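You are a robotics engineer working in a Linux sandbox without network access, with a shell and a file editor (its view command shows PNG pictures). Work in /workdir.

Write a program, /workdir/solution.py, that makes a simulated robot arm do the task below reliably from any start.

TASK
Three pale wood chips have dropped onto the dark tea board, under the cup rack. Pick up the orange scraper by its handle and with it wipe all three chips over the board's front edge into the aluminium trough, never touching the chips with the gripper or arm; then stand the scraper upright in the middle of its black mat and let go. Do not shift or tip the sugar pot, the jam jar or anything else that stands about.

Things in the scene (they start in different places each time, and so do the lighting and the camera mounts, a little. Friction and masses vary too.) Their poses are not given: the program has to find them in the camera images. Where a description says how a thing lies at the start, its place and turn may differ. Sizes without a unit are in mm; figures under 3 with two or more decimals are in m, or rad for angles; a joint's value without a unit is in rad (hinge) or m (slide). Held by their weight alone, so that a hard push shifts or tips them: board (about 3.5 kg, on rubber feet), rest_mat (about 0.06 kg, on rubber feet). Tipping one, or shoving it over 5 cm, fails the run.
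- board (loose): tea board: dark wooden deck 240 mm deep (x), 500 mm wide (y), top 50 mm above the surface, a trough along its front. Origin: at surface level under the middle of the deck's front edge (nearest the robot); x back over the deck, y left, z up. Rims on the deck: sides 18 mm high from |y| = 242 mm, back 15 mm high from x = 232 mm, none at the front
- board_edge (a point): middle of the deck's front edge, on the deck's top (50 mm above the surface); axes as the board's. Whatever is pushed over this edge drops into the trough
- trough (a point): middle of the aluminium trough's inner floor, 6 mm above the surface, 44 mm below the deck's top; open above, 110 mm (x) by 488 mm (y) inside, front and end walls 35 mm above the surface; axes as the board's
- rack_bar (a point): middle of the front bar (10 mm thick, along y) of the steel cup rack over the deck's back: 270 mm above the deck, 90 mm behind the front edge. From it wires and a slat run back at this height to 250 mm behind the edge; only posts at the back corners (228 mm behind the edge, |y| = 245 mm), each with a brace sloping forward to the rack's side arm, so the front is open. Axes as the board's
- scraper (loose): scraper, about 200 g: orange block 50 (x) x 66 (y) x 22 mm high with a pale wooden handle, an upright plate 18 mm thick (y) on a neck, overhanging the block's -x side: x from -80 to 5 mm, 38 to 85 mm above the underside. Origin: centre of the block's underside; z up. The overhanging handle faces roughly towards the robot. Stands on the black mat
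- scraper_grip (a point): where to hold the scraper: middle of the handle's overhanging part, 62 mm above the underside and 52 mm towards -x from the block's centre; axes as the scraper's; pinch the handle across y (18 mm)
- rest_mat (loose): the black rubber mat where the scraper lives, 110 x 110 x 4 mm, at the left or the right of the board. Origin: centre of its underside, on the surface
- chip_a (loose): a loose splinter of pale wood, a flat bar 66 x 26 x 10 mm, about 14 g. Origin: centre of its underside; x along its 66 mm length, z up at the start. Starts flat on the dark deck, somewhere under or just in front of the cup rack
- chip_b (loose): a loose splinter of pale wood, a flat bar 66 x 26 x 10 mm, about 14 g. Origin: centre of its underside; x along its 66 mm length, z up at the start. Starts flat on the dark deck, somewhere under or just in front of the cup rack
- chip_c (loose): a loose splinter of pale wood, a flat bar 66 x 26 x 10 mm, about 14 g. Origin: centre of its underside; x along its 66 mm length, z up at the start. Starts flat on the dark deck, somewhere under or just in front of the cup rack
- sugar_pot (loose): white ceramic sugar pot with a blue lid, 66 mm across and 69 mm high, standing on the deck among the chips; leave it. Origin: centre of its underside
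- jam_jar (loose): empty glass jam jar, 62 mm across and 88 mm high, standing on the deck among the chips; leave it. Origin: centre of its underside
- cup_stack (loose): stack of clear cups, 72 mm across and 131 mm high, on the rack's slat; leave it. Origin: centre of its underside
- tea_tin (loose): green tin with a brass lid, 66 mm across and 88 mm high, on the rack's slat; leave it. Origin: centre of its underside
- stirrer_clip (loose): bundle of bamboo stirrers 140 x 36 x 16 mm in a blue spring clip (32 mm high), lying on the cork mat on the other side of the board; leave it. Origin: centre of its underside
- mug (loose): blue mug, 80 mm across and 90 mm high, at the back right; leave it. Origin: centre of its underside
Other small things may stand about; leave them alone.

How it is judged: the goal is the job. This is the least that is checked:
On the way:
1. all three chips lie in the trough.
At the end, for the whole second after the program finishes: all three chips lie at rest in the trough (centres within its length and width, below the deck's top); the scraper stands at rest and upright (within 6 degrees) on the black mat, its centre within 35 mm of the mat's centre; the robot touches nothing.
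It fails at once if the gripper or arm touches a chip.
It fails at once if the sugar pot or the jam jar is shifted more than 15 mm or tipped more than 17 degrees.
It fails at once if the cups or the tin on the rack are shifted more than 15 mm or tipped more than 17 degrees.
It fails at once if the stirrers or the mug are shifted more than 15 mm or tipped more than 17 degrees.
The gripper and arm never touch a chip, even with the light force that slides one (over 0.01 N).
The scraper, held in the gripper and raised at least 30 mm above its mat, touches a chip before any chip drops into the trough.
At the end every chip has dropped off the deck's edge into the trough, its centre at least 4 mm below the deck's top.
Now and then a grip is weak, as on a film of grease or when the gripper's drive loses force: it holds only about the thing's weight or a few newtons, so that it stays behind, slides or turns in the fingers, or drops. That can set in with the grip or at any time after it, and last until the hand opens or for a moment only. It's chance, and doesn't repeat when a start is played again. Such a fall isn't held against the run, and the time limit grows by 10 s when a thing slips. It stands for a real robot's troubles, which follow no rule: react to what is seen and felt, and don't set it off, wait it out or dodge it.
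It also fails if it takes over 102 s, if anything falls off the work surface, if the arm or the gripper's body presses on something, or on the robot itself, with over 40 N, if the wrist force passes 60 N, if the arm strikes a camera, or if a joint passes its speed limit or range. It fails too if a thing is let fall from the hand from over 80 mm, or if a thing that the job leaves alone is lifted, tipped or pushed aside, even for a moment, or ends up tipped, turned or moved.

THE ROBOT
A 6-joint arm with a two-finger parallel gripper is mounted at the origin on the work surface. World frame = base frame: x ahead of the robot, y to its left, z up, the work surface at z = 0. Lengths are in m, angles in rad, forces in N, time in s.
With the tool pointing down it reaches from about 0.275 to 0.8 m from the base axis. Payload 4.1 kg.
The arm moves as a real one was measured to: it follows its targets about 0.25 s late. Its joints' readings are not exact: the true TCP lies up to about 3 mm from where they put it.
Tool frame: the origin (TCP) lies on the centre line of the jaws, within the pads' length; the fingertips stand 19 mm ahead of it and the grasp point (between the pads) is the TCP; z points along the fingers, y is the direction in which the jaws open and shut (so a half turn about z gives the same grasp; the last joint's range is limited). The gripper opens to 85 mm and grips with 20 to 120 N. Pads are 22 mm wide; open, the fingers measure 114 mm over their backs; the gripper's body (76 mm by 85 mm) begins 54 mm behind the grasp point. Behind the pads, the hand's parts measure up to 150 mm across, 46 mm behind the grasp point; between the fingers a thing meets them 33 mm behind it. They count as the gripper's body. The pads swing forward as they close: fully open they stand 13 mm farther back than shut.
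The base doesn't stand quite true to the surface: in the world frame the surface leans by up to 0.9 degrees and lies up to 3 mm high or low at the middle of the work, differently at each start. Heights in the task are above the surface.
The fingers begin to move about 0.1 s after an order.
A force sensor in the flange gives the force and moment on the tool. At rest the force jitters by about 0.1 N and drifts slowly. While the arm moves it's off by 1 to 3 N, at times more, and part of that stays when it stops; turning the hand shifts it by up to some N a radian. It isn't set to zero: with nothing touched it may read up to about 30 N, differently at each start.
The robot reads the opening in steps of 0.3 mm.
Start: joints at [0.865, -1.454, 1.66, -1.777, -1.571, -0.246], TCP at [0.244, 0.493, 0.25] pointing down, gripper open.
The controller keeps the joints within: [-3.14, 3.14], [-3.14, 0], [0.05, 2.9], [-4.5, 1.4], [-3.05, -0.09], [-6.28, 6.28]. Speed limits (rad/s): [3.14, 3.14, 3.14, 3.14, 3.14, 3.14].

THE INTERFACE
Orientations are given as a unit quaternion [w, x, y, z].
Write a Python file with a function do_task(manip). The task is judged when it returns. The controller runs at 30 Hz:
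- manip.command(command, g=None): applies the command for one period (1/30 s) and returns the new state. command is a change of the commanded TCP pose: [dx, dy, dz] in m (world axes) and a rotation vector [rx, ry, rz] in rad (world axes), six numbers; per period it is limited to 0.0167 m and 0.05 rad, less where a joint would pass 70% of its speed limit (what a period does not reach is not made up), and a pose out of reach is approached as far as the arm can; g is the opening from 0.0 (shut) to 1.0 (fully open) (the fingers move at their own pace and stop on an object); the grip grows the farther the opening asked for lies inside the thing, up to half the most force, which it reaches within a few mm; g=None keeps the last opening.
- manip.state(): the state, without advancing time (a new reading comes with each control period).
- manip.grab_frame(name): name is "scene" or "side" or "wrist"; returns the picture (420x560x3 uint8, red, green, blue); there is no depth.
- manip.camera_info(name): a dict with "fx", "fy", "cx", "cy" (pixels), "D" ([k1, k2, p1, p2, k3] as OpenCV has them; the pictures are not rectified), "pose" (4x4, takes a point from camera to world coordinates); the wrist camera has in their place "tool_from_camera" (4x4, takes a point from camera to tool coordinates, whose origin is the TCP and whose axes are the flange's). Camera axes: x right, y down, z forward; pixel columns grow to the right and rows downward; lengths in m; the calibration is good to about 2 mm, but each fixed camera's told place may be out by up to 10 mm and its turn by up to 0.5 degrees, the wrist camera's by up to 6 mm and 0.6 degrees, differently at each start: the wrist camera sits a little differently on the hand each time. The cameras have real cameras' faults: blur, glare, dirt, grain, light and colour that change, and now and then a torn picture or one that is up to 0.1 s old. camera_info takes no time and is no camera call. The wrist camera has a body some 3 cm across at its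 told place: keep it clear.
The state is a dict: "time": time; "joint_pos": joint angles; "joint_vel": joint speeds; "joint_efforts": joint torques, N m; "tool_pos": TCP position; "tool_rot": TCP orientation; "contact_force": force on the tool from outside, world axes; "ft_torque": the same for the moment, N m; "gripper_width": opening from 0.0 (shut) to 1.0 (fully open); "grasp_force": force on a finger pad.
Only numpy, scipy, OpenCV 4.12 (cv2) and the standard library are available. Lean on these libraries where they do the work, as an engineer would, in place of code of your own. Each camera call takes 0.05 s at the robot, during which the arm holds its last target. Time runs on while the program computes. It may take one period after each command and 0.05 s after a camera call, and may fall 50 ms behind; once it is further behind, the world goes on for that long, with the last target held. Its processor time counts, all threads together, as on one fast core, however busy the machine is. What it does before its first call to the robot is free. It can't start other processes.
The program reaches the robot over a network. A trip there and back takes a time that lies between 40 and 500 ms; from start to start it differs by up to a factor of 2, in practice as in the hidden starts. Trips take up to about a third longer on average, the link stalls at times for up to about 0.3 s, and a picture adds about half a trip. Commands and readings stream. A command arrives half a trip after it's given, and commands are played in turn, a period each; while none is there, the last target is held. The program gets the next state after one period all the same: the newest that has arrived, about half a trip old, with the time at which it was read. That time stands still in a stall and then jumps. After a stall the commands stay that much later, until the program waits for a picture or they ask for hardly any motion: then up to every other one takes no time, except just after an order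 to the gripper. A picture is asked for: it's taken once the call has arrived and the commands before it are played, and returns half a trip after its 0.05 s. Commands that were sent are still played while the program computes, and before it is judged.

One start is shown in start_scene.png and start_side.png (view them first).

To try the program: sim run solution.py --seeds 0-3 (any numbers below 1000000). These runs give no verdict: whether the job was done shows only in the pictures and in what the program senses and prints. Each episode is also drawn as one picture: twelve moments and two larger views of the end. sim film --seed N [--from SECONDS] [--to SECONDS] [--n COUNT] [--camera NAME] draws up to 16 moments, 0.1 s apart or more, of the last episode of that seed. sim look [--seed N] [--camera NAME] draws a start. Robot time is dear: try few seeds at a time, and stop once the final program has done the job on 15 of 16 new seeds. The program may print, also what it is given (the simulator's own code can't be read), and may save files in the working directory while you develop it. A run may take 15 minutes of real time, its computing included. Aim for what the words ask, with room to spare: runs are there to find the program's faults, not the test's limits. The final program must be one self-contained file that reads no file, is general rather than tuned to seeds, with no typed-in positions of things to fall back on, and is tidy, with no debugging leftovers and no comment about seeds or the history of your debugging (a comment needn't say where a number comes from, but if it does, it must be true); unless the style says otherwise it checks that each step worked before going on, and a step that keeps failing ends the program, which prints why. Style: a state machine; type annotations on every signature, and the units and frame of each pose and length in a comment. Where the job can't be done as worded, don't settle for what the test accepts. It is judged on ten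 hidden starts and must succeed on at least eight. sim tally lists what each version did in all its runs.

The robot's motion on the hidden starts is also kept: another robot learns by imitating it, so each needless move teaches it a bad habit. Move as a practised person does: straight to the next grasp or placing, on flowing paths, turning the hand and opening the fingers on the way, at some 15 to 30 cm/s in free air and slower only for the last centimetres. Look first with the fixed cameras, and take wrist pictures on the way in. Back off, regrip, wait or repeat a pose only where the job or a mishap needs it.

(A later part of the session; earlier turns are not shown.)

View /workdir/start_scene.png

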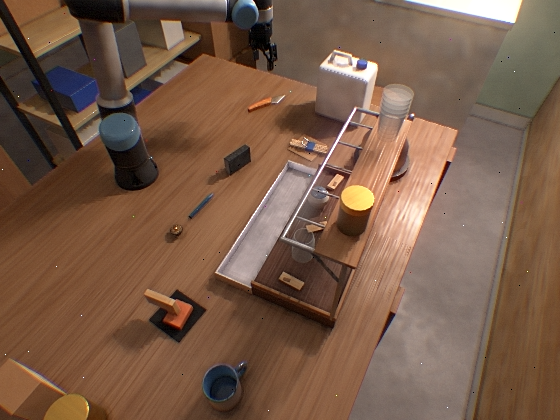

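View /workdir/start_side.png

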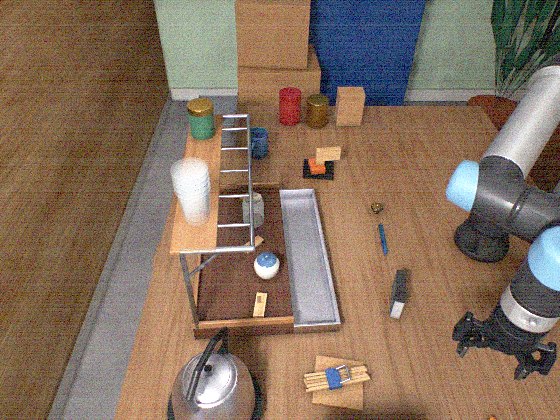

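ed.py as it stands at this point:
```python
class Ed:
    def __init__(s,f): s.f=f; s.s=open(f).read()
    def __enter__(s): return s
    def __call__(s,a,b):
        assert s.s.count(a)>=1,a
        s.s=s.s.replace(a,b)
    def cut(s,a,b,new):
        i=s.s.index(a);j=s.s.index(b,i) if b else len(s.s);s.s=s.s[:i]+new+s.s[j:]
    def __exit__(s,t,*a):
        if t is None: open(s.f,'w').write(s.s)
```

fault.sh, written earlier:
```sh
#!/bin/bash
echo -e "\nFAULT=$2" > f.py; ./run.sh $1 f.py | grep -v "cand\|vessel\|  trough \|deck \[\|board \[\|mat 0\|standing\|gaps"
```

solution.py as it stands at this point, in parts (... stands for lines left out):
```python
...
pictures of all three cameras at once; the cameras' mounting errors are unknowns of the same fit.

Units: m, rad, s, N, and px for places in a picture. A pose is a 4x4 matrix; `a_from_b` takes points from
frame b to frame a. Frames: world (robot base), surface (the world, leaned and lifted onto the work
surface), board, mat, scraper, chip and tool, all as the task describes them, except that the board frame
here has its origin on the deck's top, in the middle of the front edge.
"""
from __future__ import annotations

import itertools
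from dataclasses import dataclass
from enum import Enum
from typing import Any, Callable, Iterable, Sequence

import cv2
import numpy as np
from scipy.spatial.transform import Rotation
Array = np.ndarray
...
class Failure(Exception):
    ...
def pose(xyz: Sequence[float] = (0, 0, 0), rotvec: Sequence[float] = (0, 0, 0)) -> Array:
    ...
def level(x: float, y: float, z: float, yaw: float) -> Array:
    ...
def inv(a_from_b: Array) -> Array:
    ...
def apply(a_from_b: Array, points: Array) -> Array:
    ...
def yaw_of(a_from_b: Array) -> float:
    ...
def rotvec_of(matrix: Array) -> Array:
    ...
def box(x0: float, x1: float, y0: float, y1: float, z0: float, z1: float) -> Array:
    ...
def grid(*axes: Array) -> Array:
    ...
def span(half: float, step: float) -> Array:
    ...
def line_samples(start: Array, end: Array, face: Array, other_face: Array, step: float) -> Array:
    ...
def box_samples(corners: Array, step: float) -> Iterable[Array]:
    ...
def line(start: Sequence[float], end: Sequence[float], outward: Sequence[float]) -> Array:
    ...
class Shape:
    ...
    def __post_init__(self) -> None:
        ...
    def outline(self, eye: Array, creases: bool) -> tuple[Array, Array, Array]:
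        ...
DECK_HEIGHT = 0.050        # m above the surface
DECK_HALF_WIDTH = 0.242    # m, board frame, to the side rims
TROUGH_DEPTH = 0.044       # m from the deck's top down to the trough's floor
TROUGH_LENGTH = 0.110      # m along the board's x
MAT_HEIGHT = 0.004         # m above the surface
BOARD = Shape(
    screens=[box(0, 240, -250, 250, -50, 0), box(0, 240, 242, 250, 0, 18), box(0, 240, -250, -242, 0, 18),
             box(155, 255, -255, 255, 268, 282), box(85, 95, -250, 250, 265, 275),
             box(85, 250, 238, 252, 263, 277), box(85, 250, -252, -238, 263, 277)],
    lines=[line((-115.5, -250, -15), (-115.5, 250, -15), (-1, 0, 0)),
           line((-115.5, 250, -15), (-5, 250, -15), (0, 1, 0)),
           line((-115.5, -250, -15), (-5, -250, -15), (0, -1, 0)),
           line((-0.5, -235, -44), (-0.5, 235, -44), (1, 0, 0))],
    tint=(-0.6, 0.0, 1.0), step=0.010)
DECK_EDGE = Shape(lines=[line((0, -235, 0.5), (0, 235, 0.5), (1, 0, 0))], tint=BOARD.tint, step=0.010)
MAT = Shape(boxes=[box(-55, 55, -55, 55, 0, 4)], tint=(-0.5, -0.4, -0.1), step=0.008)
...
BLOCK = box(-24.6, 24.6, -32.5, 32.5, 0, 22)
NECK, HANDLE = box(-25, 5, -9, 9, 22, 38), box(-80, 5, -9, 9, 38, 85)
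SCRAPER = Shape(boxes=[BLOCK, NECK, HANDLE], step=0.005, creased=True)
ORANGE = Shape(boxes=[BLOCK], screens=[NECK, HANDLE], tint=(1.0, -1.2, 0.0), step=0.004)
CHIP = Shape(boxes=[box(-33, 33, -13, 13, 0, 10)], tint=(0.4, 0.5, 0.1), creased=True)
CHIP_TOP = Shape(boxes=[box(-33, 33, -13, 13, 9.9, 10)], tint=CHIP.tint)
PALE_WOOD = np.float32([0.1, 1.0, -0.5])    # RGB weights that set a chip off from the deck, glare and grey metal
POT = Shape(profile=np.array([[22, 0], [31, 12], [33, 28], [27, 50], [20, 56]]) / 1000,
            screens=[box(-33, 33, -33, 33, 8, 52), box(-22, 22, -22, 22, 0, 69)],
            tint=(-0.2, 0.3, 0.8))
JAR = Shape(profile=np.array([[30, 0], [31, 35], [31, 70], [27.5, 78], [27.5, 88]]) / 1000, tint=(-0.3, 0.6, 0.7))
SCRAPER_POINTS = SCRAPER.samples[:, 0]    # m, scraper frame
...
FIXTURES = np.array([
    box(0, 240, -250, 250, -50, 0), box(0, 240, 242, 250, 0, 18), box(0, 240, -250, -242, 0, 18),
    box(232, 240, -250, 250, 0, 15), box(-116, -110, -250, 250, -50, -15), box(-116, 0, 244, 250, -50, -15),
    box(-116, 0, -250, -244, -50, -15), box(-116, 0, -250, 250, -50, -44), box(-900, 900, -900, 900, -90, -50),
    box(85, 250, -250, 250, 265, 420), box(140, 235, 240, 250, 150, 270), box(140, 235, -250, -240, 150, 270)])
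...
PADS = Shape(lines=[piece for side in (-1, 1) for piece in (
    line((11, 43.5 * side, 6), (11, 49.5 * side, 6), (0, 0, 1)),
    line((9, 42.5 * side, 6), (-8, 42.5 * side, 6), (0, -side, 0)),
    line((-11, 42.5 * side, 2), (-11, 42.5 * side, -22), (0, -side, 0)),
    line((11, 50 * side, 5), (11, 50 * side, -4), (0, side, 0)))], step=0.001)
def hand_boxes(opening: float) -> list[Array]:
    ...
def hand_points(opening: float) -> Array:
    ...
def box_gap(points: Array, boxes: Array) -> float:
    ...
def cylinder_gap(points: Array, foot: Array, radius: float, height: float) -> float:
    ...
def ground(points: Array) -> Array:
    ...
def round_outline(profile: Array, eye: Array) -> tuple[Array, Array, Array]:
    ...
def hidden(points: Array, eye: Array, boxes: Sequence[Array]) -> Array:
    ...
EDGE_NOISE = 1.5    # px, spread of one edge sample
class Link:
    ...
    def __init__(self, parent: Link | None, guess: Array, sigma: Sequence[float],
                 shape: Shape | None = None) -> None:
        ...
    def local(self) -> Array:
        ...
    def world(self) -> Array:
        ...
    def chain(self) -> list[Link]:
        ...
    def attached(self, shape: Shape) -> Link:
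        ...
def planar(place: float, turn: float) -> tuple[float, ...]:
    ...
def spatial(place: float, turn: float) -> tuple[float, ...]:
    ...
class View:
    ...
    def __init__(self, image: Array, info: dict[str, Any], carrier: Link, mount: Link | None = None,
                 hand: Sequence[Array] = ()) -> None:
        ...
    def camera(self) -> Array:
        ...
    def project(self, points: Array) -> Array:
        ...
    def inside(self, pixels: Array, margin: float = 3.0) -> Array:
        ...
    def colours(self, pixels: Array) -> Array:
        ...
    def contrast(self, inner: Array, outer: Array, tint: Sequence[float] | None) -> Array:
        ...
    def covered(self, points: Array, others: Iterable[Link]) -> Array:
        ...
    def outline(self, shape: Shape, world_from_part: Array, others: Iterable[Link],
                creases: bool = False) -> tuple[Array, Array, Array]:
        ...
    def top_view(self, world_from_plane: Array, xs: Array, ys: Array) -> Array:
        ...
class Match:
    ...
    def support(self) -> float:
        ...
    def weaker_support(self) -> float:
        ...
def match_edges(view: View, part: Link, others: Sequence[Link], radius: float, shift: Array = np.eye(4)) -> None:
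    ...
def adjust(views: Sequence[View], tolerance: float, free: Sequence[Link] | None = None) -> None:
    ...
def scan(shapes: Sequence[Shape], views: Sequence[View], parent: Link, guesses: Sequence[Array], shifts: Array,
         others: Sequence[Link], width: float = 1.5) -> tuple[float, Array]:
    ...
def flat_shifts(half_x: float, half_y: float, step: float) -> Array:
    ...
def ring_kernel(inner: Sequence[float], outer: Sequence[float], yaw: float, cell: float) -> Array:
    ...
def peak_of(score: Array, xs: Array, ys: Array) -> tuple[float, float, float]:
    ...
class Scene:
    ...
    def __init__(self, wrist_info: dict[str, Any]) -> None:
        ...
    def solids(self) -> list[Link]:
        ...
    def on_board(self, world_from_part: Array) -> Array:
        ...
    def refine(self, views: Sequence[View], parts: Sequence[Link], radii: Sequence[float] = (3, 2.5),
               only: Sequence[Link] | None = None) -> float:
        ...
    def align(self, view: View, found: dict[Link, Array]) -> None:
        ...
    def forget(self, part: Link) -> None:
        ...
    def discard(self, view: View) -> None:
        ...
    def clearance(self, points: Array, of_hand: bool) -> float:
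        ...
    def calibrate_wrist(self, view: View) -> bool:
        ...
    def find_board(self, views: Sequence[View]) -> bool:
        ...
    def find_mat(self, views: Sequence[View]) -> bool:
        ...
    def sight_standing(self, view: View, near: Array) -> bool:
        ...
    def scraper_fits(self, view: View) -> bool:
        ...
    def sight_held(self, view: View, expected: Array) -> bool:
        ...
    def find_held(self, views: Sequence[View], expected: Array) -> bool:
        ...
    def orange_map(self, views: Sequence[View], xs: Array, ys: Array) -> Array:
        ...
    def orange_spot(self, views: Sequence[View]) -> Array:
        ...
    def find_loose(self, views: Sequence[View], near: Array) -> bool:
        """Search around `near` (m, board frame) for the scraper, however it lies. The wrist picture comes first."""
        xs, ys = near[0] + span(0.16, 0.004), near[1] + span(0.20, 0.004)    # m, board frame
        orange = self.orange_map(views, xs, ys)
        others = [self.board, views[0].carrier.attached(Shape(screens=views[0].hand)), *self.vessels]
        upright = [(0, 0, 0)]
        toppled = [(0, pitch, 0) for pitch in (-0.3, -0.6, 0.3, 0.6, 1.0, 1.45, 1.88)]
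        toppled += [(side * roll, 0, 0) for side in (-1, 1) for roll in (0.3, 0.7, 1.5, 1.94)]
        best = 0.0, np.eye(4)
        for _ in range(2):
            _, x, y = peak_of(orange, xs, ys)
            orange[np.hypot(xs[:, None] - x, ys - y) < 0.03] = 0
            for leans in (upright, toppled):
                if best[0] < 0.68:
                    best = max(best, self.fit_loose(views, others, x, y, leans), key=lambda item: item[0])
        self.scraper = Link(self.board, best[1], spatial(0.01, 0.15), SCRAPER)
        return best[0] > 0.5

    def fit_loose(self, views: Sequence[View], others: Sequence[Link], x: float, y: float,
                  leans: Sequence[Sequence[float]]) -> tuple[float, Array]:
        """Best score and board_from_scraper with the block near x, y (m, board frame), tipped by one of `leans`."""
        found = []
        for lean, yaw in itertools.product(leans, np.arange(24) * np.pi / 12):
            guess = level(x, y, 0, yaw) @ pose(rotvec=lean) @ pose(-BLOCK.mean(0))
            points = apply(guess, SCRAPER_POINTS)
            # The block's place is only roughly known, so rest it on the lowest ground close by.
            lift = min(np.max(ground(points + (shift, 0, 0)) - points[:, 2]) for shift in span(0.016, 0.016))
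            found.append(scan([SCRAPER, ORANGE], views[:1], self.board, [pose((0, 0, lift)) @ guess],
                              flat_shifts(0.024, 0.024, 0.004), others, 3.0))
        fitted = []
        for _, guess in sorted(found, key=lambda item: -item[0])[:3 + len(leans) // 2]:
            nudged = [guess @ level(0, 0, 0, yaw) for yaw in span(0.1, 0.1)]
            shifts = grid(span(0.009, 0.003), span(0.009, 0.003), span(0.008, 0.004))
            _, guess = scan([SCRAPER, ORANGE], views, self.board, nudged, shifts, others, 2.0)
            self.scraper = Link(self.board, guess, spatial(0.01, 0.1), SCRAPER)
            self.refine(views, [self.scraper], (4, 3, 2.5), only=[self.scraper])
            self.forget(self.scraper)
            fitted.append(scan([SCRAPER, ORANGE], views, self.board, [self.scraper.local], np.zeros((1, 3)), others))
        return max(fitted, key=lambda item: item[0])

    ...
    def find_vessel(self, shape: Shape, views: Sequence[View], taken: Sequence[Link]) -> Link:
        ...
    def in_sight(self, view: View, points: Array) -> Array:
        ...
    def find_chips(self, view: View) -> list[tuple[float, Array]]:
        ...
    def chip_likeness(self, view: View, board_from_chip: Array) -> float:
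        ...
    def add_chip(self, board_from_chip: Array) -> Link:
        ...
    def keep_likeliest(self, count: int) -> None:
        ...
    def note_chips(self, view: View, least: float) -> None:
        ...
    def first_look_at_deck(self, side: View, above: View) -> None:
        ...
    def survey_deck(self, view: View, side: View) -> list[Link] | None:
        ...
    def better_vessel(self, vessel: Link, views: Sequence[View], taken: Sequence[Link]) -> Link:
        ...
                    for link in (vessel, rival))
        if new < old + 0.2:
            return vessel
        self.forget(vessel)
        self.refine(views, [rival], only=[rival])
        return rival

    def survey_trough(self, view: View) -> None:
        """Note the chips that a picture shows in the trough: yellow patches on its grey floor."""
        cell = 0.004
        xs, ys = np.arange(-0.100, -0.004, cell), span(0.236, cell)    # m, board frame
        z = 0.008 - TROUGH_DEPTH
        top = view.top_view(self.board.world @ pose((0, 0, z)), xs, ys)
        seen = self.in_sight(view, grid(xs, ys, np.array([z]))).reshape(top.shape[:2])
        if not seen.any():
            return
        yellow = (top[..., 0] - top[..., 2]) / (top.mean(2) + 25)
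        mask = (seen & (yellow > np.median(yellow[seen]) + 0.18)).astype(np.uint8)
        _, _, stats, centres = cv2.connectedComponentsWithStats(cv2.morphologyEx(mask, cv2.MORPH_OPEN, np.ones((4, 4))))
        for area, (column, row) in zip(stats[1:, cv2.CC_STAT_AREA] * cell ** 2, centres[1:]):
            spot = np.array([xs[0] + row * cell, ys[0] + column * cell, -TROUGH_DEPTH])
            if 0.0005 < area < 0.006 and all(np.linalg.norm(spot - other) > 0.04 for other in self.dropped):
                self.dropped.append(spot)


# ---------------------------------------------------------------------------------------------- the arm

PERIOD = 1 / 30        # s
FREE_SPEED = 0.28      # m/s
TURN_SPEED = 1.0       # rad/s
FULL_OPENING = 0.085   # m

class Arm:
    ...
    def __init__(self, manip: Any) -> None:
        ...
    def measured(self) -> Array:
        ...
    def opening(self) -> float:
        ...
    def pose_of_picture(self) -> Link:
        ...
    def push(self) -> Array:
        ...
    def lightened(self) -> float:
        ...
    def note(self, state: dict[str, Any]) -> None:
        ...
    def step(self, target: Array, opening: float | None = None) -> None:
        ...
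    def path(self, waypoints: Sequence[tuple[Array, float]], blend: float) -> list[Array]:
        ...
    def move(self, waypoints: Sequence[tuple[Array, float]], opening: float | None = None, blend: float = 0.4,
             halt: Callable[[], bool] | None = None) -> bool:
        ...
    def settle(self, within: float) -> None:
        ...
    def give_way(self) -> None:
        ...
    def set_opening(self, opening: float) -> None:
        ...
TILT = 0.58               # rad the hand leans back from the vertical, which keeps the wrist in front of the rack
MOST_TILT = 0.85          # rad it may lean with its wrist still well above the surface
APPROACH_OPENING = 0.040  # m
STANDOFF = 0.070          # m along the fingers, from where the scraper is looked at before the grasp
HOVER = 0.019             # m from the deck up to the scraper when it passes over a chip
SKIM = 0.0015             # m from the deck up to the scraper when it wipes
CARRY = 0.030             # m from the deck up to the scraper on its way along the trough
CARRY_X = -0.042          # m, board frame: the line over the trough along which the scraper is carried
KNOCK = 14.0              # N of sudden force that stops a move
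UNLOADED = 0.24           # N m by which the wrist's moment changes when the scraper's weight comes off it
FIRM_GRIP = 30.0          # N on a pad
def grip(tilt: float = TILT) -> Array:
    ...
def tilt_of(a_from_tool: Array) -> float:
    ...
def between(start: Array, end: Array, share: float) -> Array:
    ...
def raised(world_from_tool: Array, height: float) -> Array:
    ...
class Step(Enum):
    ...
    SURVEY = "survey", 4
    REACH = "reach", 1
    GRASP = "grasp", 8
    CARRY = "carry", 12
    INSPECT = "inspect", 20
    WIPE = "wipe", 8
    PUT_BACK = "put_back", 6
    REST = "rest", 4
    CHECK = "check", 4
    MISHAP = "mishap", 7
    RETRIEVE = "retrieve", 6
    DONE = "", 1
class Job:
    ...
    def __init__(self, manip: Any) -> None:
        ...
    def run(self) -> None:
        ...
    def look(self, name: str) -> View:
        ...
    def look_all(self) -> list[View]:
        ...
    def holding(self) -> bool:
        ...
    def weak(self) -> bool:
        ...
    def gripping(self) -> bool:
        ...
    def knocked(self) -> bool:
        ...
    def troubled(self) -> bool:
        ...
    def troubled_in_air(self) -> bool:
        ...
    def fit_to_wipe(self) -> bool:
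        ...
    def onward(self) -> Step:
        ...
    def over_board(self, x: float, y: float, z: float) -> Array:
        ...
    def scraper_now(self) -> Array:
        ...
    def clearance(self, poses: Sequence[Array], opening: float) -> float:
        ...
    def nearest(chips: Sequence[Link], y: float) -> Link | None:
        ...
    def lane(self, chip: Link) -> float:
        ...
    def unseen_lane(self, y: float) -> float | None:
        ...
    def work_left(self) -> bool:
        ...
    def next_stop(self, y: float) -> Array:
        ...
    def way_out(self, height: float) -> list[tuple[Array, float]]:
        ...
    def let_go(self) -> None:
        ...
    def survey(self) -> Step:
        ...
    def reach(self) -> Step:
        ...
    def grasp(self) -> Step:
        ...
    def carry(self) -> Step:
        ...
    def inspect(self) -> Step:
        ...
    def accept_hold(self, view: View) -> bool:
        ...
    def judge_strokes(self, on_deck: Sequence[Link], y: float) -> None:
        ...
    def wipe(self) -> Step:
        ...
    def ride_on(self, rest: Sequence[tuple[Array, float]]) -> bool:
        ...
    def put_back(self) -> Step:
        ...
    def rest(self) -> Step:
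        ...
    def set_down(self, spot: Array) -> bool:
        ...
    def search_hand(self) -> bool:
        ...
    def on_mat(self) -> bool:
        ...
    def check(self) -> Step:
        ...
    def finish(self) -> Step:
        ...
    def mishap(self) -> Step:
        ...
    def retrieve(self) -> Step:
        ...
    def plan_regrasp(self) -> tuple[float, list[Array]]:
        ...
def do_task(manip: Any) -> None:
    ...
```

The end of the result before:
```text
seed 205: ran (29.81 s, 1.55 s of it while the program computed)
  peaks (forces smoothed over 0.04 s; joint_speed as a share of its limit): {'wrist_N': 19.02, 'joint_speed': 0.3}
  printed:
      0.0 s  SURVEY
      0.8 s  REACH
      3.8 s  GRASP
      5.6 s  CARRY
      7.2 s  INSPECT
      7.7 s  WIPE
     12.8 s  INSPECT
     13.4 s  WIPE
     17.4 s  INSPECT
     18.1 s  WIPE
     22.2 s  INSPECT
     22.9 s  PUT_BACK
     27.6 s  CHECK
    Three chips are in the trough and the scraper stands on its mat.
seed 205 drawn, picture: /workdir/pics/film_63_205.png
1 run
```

```bash
cd /workdir && ./fault.sh 209 "('wipe',2,1.8,24,0.6,True)"; ls -t pics | head -1
```

```text
seed 209: ran (55.5 s, 29.74 s of it while the program computed)
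  peaks (forces smoothed over 0.04 s; joint_speed as a share of its limit): {'wrist_N': 5.8, 'joint_speed': 0.33}
      5.4 s  GRASP
      7.2 s  CARRY
      9.5 s  INSPECT
      9.9 s  WIPE
     13.4 s  INSPECT
     14.0 s  WIPE
    FAULT on 15.9917
     16.6 s  MISHAP
    Halted: fingers 24 mm apart, grip 0 N, push 2 N.
     18.5 s  RETRIEVE
    Could not make out the scraper.
     19.6 s  RETRIEVE
    Could not make out the scraper.
     25.9 s  RETRIEVE
    Could not make out the scraper.
     32.1 s  RETRIEVE
    Could not make out the scraper.
     37.2 s  RETRIEVE
    Could not make out the scraper.
     42.3 s  RETRIEVE
    Could not make out the scraper.
    Stopped: step RETRIEVE was tried 6 times and the job is still not done.
film_64_209.png
```

```bash
cd /workdir && cp data/r209.pkl data/r1209.pkl; sim film --seed 209 --from 15.6 --to 19.5 --n 16 --camera wrist
```

View /workdir/pics/film_64_209.png

View /workdir/pics/part_4_209.png

```text
picture: /workdir/pics/part_4_209.png
```

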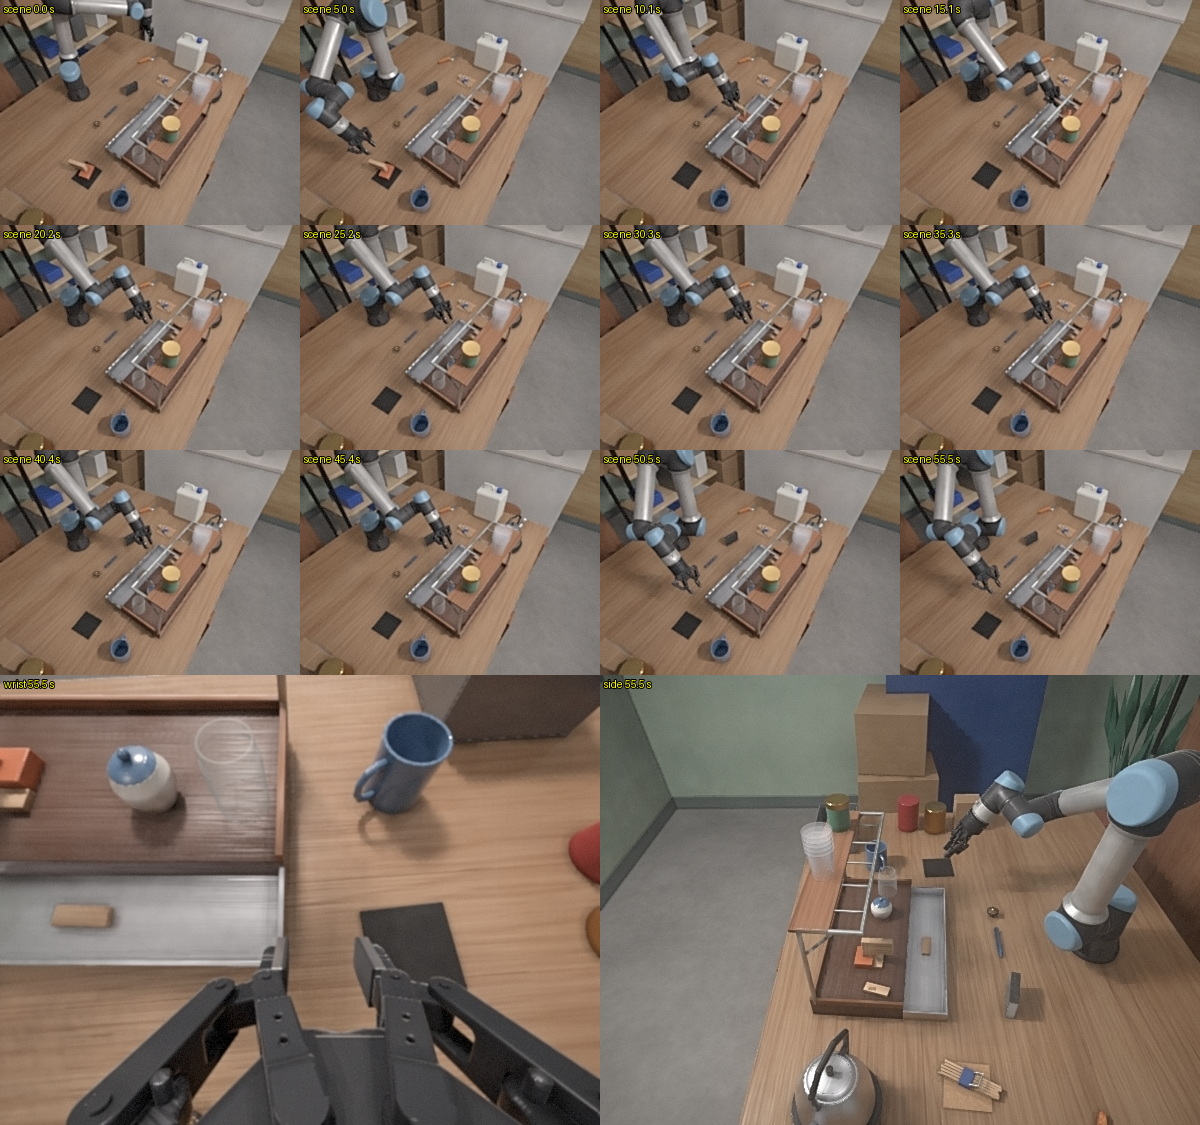

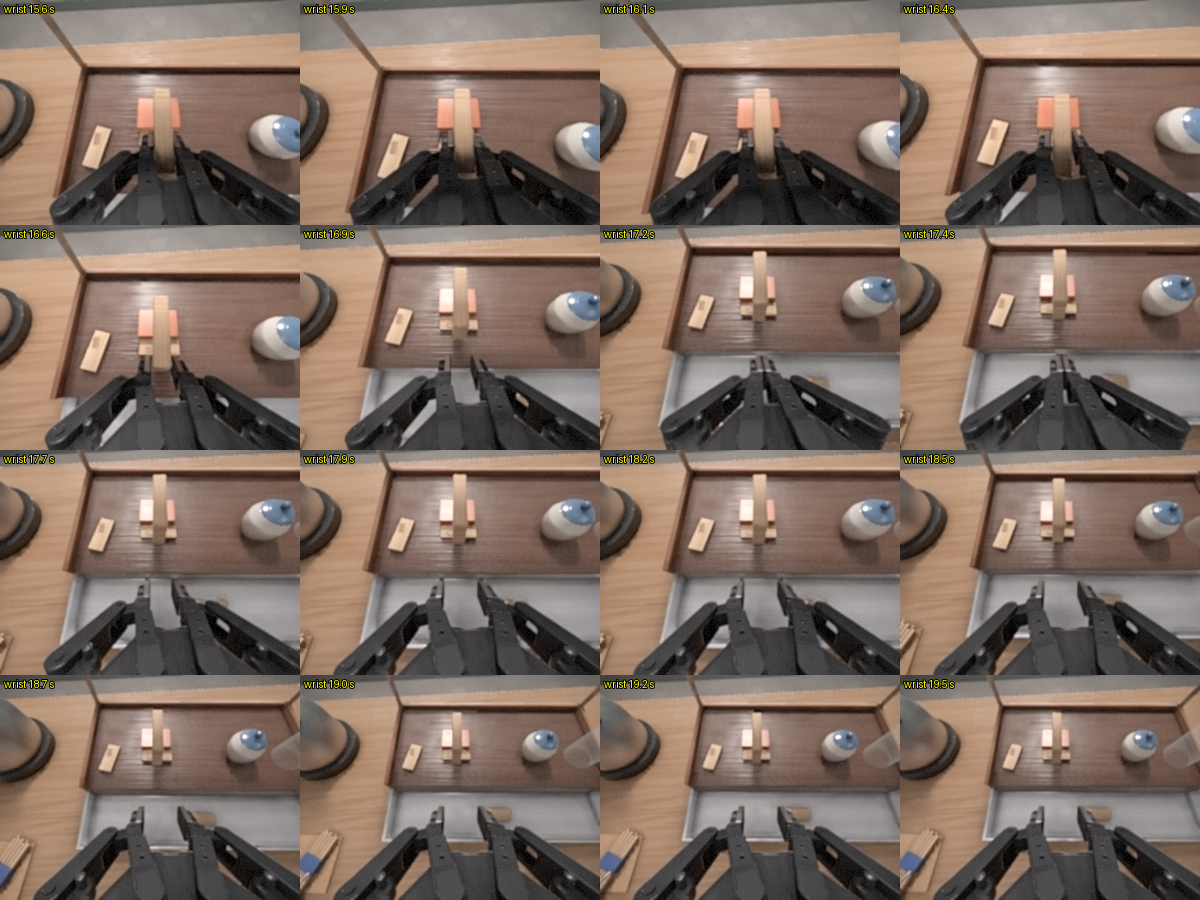

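```bash
cd /workdir && cat t7.py | head -60; cat t6.py | head -60
```

```text
exec(open('replay.py').read())
import glob,re
o=[]
for f in sorted(glob.glob('data/r[0-9]*.pkl')):
    s=int(re.findall(r'\d+',f)[0])
    if s>999: continue
    job,look,fr,_=load(s);w=look(2);job.scene.calibrate_wrist(w);o.append((s,round(list(w.matches.values())[0].support,2),round(1000*float(np.linalg.norm(job.scene.mount.correction[:3])),1)))
print(o)
exec(open('replay.py').read())
import sys
ims=[]
for s in map(int,sys.argv[1:]):
    job,look,fr,touch=load(s);sc=job.scene
    V=[look(0),look(1)];w=look(2);sc.calibrate_wrist(w),sc.find_board(V),sc.find_mat(V);sc.first_look_at_deck(V[1])
    w=look(3);sc.sight_standing(w,sc.scraper.local)
    for k in range(4,8):
        w=look(k);sc.sight_held(w,inv(grip()));f=sc.survey_deck(w,V[1]);sc.survey_trough(w)
        if k>4: ims.append(draw(globals(),w)[:600])
        c=job.nearest(f or [],job.scraper_now()[1,3])
        if c: sc.chips.remove(c)
mosaic(ims,2)
```

```bash
cd /workdir && cat > t9.py <<'E'
exec(open('replay.py').read())
np.set_printoptions(precision=3,suppress=True,linewidth=200)
def setup(s):
    job,look,fr,touch=load(s);sc=job.scene
    names=[f[0][1] for f in fr]
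    V=[look(0),look(1)];w=look(2);sc.calibrate_wrist(w),sc.find_board(V),sc.find_mat(V);sc.first_look_at_deck(V[1],V[0])
    w=look(3);sc.sight_standing(w,sc.scraper.local)
    trip=[k for k in range(4,len(fr)-2) if names[k:k+3]==['wrist','side','scene']]
    for k in range(4,trip[0] if trip else 4):
        w=look(k)
        if not sc.sight_held(w,inv(grip())): sc.discard(w); continue
        f=sc.survey_deck(w,V[1])
        c=job.nearest(f or [],job.scraper_now()[1,3])
        if c: sc.chips.remove(c)
    return job,look,fr,trip
if __name__=='__main__':
    job,look,fr,trip=setup(1209);sc=job.scene
    views=[look(trip[0]+i) for i in range(3)]
    cv2.imwrite('z.png',np.hstack([fr[trip[0]+i][0][2][...,::-1] for i in range(2)]))
    near=np.array([0.08,0.09,0])
    xs, ys = near[0] + span(0.16, 0.004), near[1] + span(0.20, 0.004)
    for vs in ([views[0]],[views[1]],[views[2]],views): print(peak_of(sc.orange_map(vs,xs,ys),xs,ys))
    others = [sc.board, views[0].carrier.attached(Shape(screens=views[0].hand)), *sc.vessels]
    t=time.process_time();s,g=sc.fit_loose(views,others,0.125,0.09,[(0,0,0)]);print(s,g[:3,3],rotvec_of(g),time.process_time()-t)
    for v in views: print([round(scan([sh],[v],sc.board,[g],np.zeros((1,3)),others)[0],2) for sh in (SCRAPER,ORANGE)])
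E
python3 t9.py
```

View /workdir/z.png

```text
(0.03533078730106354, 0.22400000000000003, -0.11000000000000001)
(0.1022733598947525, 0.112, 0.138)
(0.04259262979030609, 0.15200000000000002, -0.11000000000000001)
(0.10599103569984436, 0.112, 0.138)
0.570161865667235 [ 0.117  0.096 -0.002] [-0.006  0.009 -0.006] 0.5041656790000002
[0.81, 0.12]
[0.72, 0.16]
[0.23, 0.0]
```

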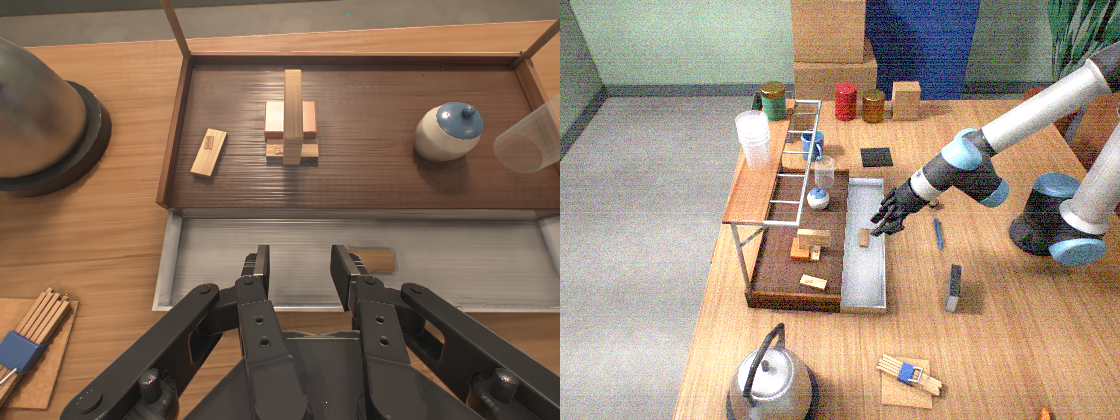

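```bash
cd /workdir && cp solution.py before.py && python3 - <<'E'
from ed import Ed
with Ed('solution.py') as r:
    r('''        best = 0.0, np.eye(4)
        for _ in range(2):
            _, x, y = peak_of(orange, xs, ys)
''','''        best = self.fit_loose(views, others, *self.standing_spot(views[0], others, near), upright)
        for _ in range(2):
            _, x, y = peak_of(orange, xs, ys)
''')
    r('''    def fit_loose(self''','''    def standing_spot(self, view: View, others: Sequence[Link], near: Array) -> Array:
        """Likeliest x, y around `near` (m, board frame) of a standing scraper, by shape: glare can bleach the block."""
        spots = near + flat_shifts(0.096, 0.048, 0.004)
        spots[:, 2] = ground(spots)
        guesses = [level(*near[:2], ground(near[None])[0], yaw) for yaw in span(0.4, 0.2)]
        return scan([SCRAPER], [view], self.board, guesses, spots - guesses[0][:3, 3], others, 2.0)[1][:2, 3]

    def fit_loose(self''')
    r('''            fitted.append(scan([SCRAPER, ORANGE], views, self.board, [self.scraper.local], np.zeros((1, 3)), others))
''','''            coloured, bleached = (scan(shapes, views, self.board, [self.scraper.local], np.zeros((1, 3)), others)[0]
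                                  for shapes in ([SCRAPER, ORANGE], [SCRAPER]))
            fitted.append((max(coloured, bleached), self.scraper.local))
''')
E
cat > t10.py <<'E'
import sys
src=open('t9.py').read().replace("if __name__=='__main__'","if 0").replace("exec(open('replay.py').read())","exec(open('replay.py').read().replace('solution.py',sys.argv[1]))")
exec(src)
import glob,re
for s in sorted(int(re.findall(r'\d+',f)[0]) for f in glob.glob('data/r[0-9]*.pkl')):
    if s<14: continue
    job,look,fr,trip=setup(s);sc=job.scene
    n=0
    for k in trip:
        if fr[k][0][3]['gripper_width']<.3: continue
        n+=1
        if n>3: break
        views=[look(k+i) for i in range(3)]
        near=sc.on_board(fr[k][1]@pose((0,0,.07))@inv(grip()))[:3,3]
        if s==1209: near=np.array([0.07,0.095,0])
        log=[];fl=sc.fit_loose
        def f(*a):
            r=fl(*a);log.append(round(r[0],2));return r
        sc.fit_loose=f
        t=time.process_time();ok=sc.find_loose(views,near);t=time.process_time()-t;del sc.fit_loose
        g=sc.scraper.local
        print(s,k,ok,log,np.round(g[:3,3]*1000),np.round(rotvec_of(g),2),round(t,1),flush=True)
        for v in views: sc.views.remove(v)
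E
python3 t10.py before.py > o1.txt & python3 t10.py solution.py > o2.txt; wait; paste -d'\n' o1.txt o2.txt
```

```text
14 8 True [0.83] [-83. 404. -45.] [ 0.    0.01 -0.22] 0.5
14 8 True [0.85] [-83. 404. -45.] [ 0.    0.01 -0.22] 0.5
15 7 True [0.78] [ 137. -111.    1.] [-0.   -0.01  0.  ] 0.4
15 7 True [0.78] [ 137. -111.    1.] [-0.   -0.01  0.  ] 0.5
16 7 True [0.76] [-80.  18. -46.] [-0.01  0.01  0.09] 0.5
16 7 True [0.36, 0.76] [-80.  18. -46.] [-0.01  0.01  0.09] 0.7
17 9 True [0.81] [-71. -11. -43.] [-0.01 -0.01  0.01] 0.3
17 9 True [0.81] [-71. -11. -43.] [-0.01 -0.01  0.01] 0.5
18 12 True [0.73] [-77. 184. -40.] [-0.03 -0.16  0.04] 0.4
18 12 True [0.74] [-77. 184. -40.] [-0.03 -0.16  0.04] 0.6
19 8 True [0.79] [-44. 170. -44.] [ 0.    0.   -0.04] 0.3
19 8 True [0.79] [-44. 170. -44.] [ 0.    0.   -0.04] 0.6
20 6 True [0.85] [-57.  -1. -44.] [-0.01  0.   -0.  ] 0.4
20 6 True [0.85] [-57.  -1. -44.] [-0.01  0.   -0.  ] 0.4
22 13 True [0.19, 0.24, 0.5, 0.67] [-81. -90. -18.] [-0.01  1.36  0.02] 6.3
22 13 True [0.51, 0.27, 0.35, 0.54, 0.67] [-81. -90. -18.] [-0.01  1.36  0.02] 6.9
22 17 True [0.8] [-78. 421. -46.] [-0.   -0.01  0.01] 0.5
22 17 True [0.8] [-78. 421. -46.] [-0.   -0.01  0.01] 0.4
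22 21 True [0.82] [-79. 420. -46.] [-0. -0.  0.] 0.4
22 21 True [0.82] [-79. 420. -46.] [-0. -0.  0.] 0.4
23 9 True [0.4, 0.72] [ -57. -222.   -9.] [-1.56  0.07  0.01] 3.7
23 9 True [0.47, 0.52, 0.72] [ -57. -222.   -9.] [-1.56  0.07  0.01] 4.6
24 13 True [0.42, 0.56, 0.76] [ -65. -378.  -45.] [-0.02 -0.    0.  ] 3.8
24 13 True [0.84] [ -65. -378.  -45.] [-0.02 -0.    0.  ] 0.6
25 4 True [0.93] [-102. -373.  -45.] [0.   0.01 0.14] 0.5
25 4 True [0.93] [-102. -373.  -45.] [0.   0.01 0.14] 0.4
107 6 True [0.82] [-56.  90. -45.] [-0.01 -0.01 -0.  ] 0.4
107 6 True [0.82] [-56.  90. -45.] [-0.01 -0.01 -0.  ] 0.5
209 6 False [0.37, 0.4, 0.37, 0.38] [110. 113.   7.] [-0.    0.27 -0.01] 7.6
209 6 True [0.74] [117.  96.  -2.] [-0.01  0.01 -0.01] 0.4
209 9 False [0.31, 0.34, 0.37, 0.4] [102. 113.   7.] [-0.01  0.65 -0.06] 7.5
209 9 True [0.73] [118.  96.  -2.] [-0.01  0.   -0.01] 0.4
209 12 False [0.37, 0.39, 0.31, 0.33] [102. 113.   7.] [-0.01  0.65 -0.06] 6.7
209 12 True [0.73] [117.  96.  -2.] [-0.01  0.   -0.01] 0.5
1014 8 True [0.83] [-83. 404. -45.] [ 0.    0.01 -0.22] 0.4
1014 8 True [0.85] [-83. 404. -45.] [ 0.    0.01 -0.22] 0.6
1015 7 True [0.78] [ 137. -111.    1.] [-0.   -0.01  0.  ] 0.4
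1015 7 True [0.78] [ 137. -111.    1.] [-0.   -0.01  0.  ] 0.5
1015 10 True [0.78] [ 137. -111.    1.] [-0.   -0.01  0.  ] 0.4
1015 10 True [0.78] [ 137. -111.    1.] [-0.   -0.01  0.  ] 0.5
1015 13 True [0.79] [ 137. -111.    1.] [-0.   -0.01  0.  ] 0.4
1015 13 True [0.79] [ 137. -111.    1.] [-0.   -0.01  0.  ] 0.5
1016 7 True [0.76] [-80.  18. -46.] [-0.01  0.01  0.09] 0.4
1016 7 True [0.36, 0.76] [-80.  18. -46.] [-0.01  0.01  0.09] 0.8
1023 9 True [0.4, 0.72] [ -57. -222.   -9.] [-1.56  0.07  0.01] 3.4
1023 9 True [0.47, 0.52, 0.72] [ -57. -222.   -9.] [-1.56  0.07  0.01] 3.9
1209 6 False [0.37, 0.4, 0.31, 0.32] [124. 113.   7.] [-0.01 -0.29 -0.  ] 6.4
1209 6 True [0.74] [117.  96.  -2.] [-0.01  0.01 -0.01] 0.6
1209 9 False [0.42, 0.4, 0.32, 0.33] [118. 113.  -4.] [-0.01 -0.01 -0.01] 5.9
1209 9 True [0.73] [118.  96.  -2.] [-0.01  0.   -0.01] 0.4
1209 12 False [0.37, 0.39, 0.29, 0.31] [101. 113.   7.] [-0.01  0.65 -0.06] 6.2
1209 12 True [0.73] [117.  96.  -2.] [-0.01  0.   -0.01] 0.4
2015 7 True [0.78] [ 137. -111.    1.] [-0.   -0.01  0.  ] 0.4
2015 7 True [0.78] [ 137. -111.    1.] [-0.   -0.01  0.  ] 0.4
2017 9 True [0.81] [-71. -11. -43.] [-0.01 -0.01  0.01] 0.4
2017 9 True [0.81] [-71. -11. -43.] [-0.01 -0.01  0.01] 0.5
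2018 12 True [0.73] [-77. 184. -40.] [-0.03 -0.16  0.04] 0.4
2018 12 True [0.74] [-77. 184. -40.] [-0.03 -0.16  0.04] 0.4
```

```bash
cd /workdir && sed -i 's/        return best\[0\] > 0.5$/        return best[0] > 0.6/' solution.py && grep -n "best\[0\] >" solution.py; awk 'length>120{print FILENAME": "FNR}' solution.py; python3 -m pyflakes solution.py; ./fault.sh 209 "('wipe',2,1.8,24,0.6,True)"; ls -t pics | head -1
```

```text
686:        return best[0] > 0.6
seed 209: ran (38.63 s, 3.32 s of it while the program computed)
  peaks (forces smoothed over 0.04 s; joint_speed as a share of its limit): {'wrist_N': 7.25, 'joint_speed': 0.32}
      6.5 s  GRASP
      8.1 s  CARRY
     10.4 s  INSPECT
     10.8 s  WIPE
     14.4 s  INSPECT
     14.9 s  WIPE
    FAULT on 16.9
     17.6 s  MISHAP
    Halted: fingers 24 mm apart, grip 0 N, push 3 N.
     19.4 s  RETRIEVE
     22.3 s  GRASP
     23.8 s  CARRY
     25.6 s  INSPECT
     25.9 s  CARRY
     26.8 s  INSPECT
     27.2 s  WIPE
     30.9 s  INSPECT
     31.4 s  PUT_BACK
     36.1 s  CHECK
    Stopped: no chip shows on the deck, but only 2 can be made out in the trough.
film_65_209.png
```

View /workdir/pics/film_65_209.png

```bash
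cd /workdir && cp data/r209.pkl data/r2209.pkl; sim film --seed 209 --from 22.5 --to 32 --n 16 --camera wrist
```

View /workdir/pics/part_5_209.png

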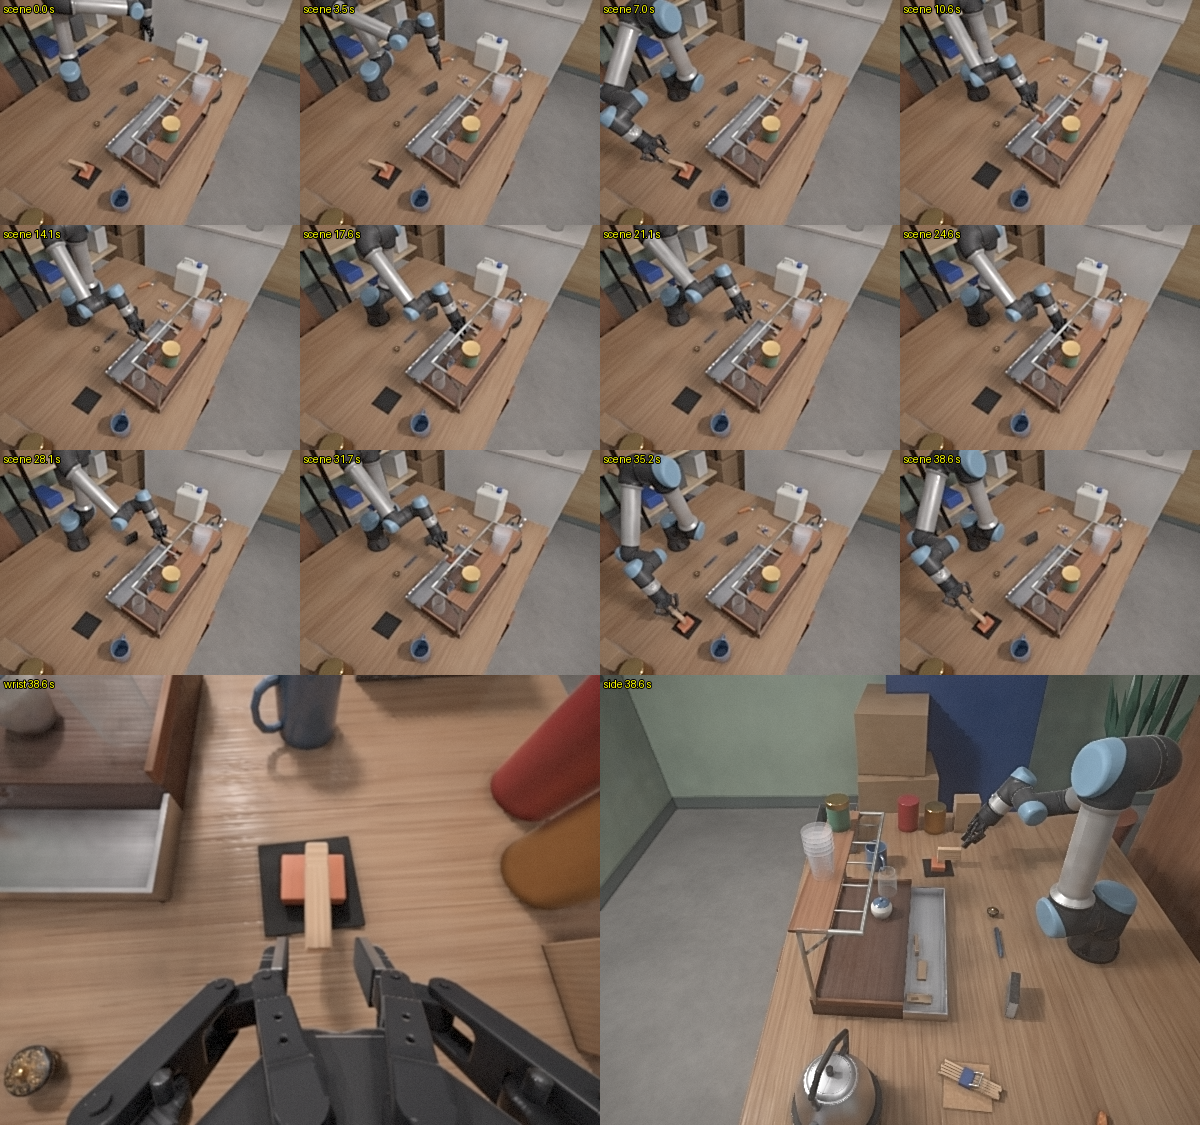

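```text
picture: /workdir/pics/part_5_209.png
```

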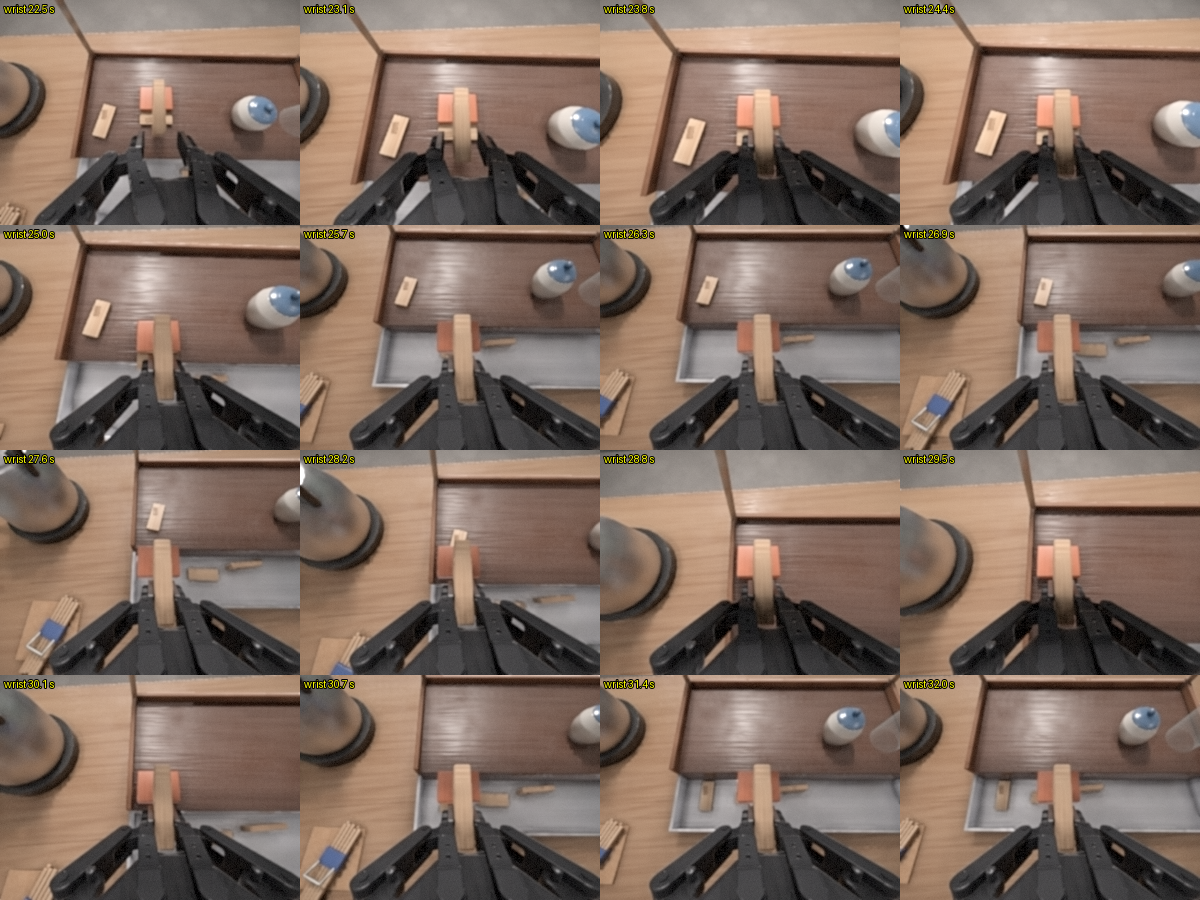

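```bash
cd /workdir && cat > t11.py <<'E'
import sys
exec(open('replay.py').read())
src=open('solution.py').read()
import textwrap,re
body=textwrap.dedent(src[src.index('    def survey_trough'):src.index('# ---------------------------------------------------------------------------------------------- the arm')])
var={}
for nm,k in (('44','(4, 4)'),('33','(3, 3)'),('25','(2, 5)'),('22','(2, 2)')):
    d={};exec('from __future__ import annotations\n'+body.replace('(4, 4)',k),globals(),d);var[nm]=d['survey_trough']
for s in [2209,205,*range(100,108),*range(10,14),21,24,25,2,3,4,6,7,8]:
    job,look,fr,touch=load(s);sc=job.scene
    V=[look(0),look(1)];w=look(2);sc.calibrate_wrist(w),sc.find_board(V),sc.find_mat(V);sc.first_look_at_deck(V[1],V[0])
    w=look(3);sc.sight_standing(w,sc.scraper.local)
    D={n:[] for n in var};H={n:'' for n in var}
    def sv(w):
        for n,f in var.items(): sc.dropped=D[n];f(sc,w);H[n]+=str(len(D[n]))
    sv(V[0]);sv(V[1])
    for k in range(4,len(fr)):
        w=look(k)
        if not w.mount:
            if k>=len(fr)-2: sv(w)
            continue
        if abs(sc.on_board(w.carrier.world)[1,3])>.33 or not sc.sight_held(w,inv(grip())): sc.discard(w);continue
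        f=sc.survey_deck(w,V[1]);sv(w)
        c=job.nearest(f or [],job.scraper_now()[1,3])
        if c: sc.chips.remove(c)
    print(s,H,flush=True)
E
python3 t11.py
```

```text
2209 {'44': '000001222', '33': '000112333', '25': '000112333', '22': '000112333'}
205 {'44': '000023', '33': '000023', '25': '000023', '22': '000023'}
100 {'44': '000123', '33': '000123', '25': '000123', '22': '000123'}
101 {'44': '000123', '33': '000123', '25': '000123', '22': '000123'}
102 {'44': '000123', '33': '000123', '25': '000123', '22': '000123'}
103 {'44': '000123', '33': '000123', '25': '000123', '22': '000123'}
104 {'44': '0000123', '33': '0000123', '25': '0000123', '22': '0000123'}
105 {'44': '000123', '33': '000123', '25': '000123', '22': '000123'}
106 {'44': '000123', '33': '000123', '25': '000123', '22': '000123'}
107 {'44': '001123', '33': '001123', '25': '001123', '22': '001123'}
10 {'44': '000123', '33': '000123', '25': '000123', '22': '000123'}
11 {'44': '000123', '33': '000123', '25': '000123', '22': '000123'}
12 {'44': '000123', '33': '000123', '25': '000123', '22': '000123'}
13 {'44': '000123', '33': '000123', '25': '000123', '22': '000123'}
21 {'44': '000123', '33': '000123', '25': '000123', '22': '000123'}
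24 {'44': '00123344', '33': '00123344', '25': '00123344', '22': '00123444'}
25 {'44': '000123', '33': '000123', '25': '000123', '22': '000123'}
2 {'44': '00012333', '33': '00012333', '25': '00012333', '22': '00012333'}
3 {'44': '00012333', '33': '00012333', '25': '00012333', '22': '00012333'}
4 {'44': '00012333', '33': '00012333', '25': '00012333', '22': '00012333'}
6 {'44': '00012333', '33': '00012333', '25': '00012333', '22': '00012333'}
7 {'44': '000123333', '33': '000123333', '25': '000123333', '22': '000123333'}
8 {'44': '00012333', '33': '00012333', '25': '00012333', '22': '00012333'}
```

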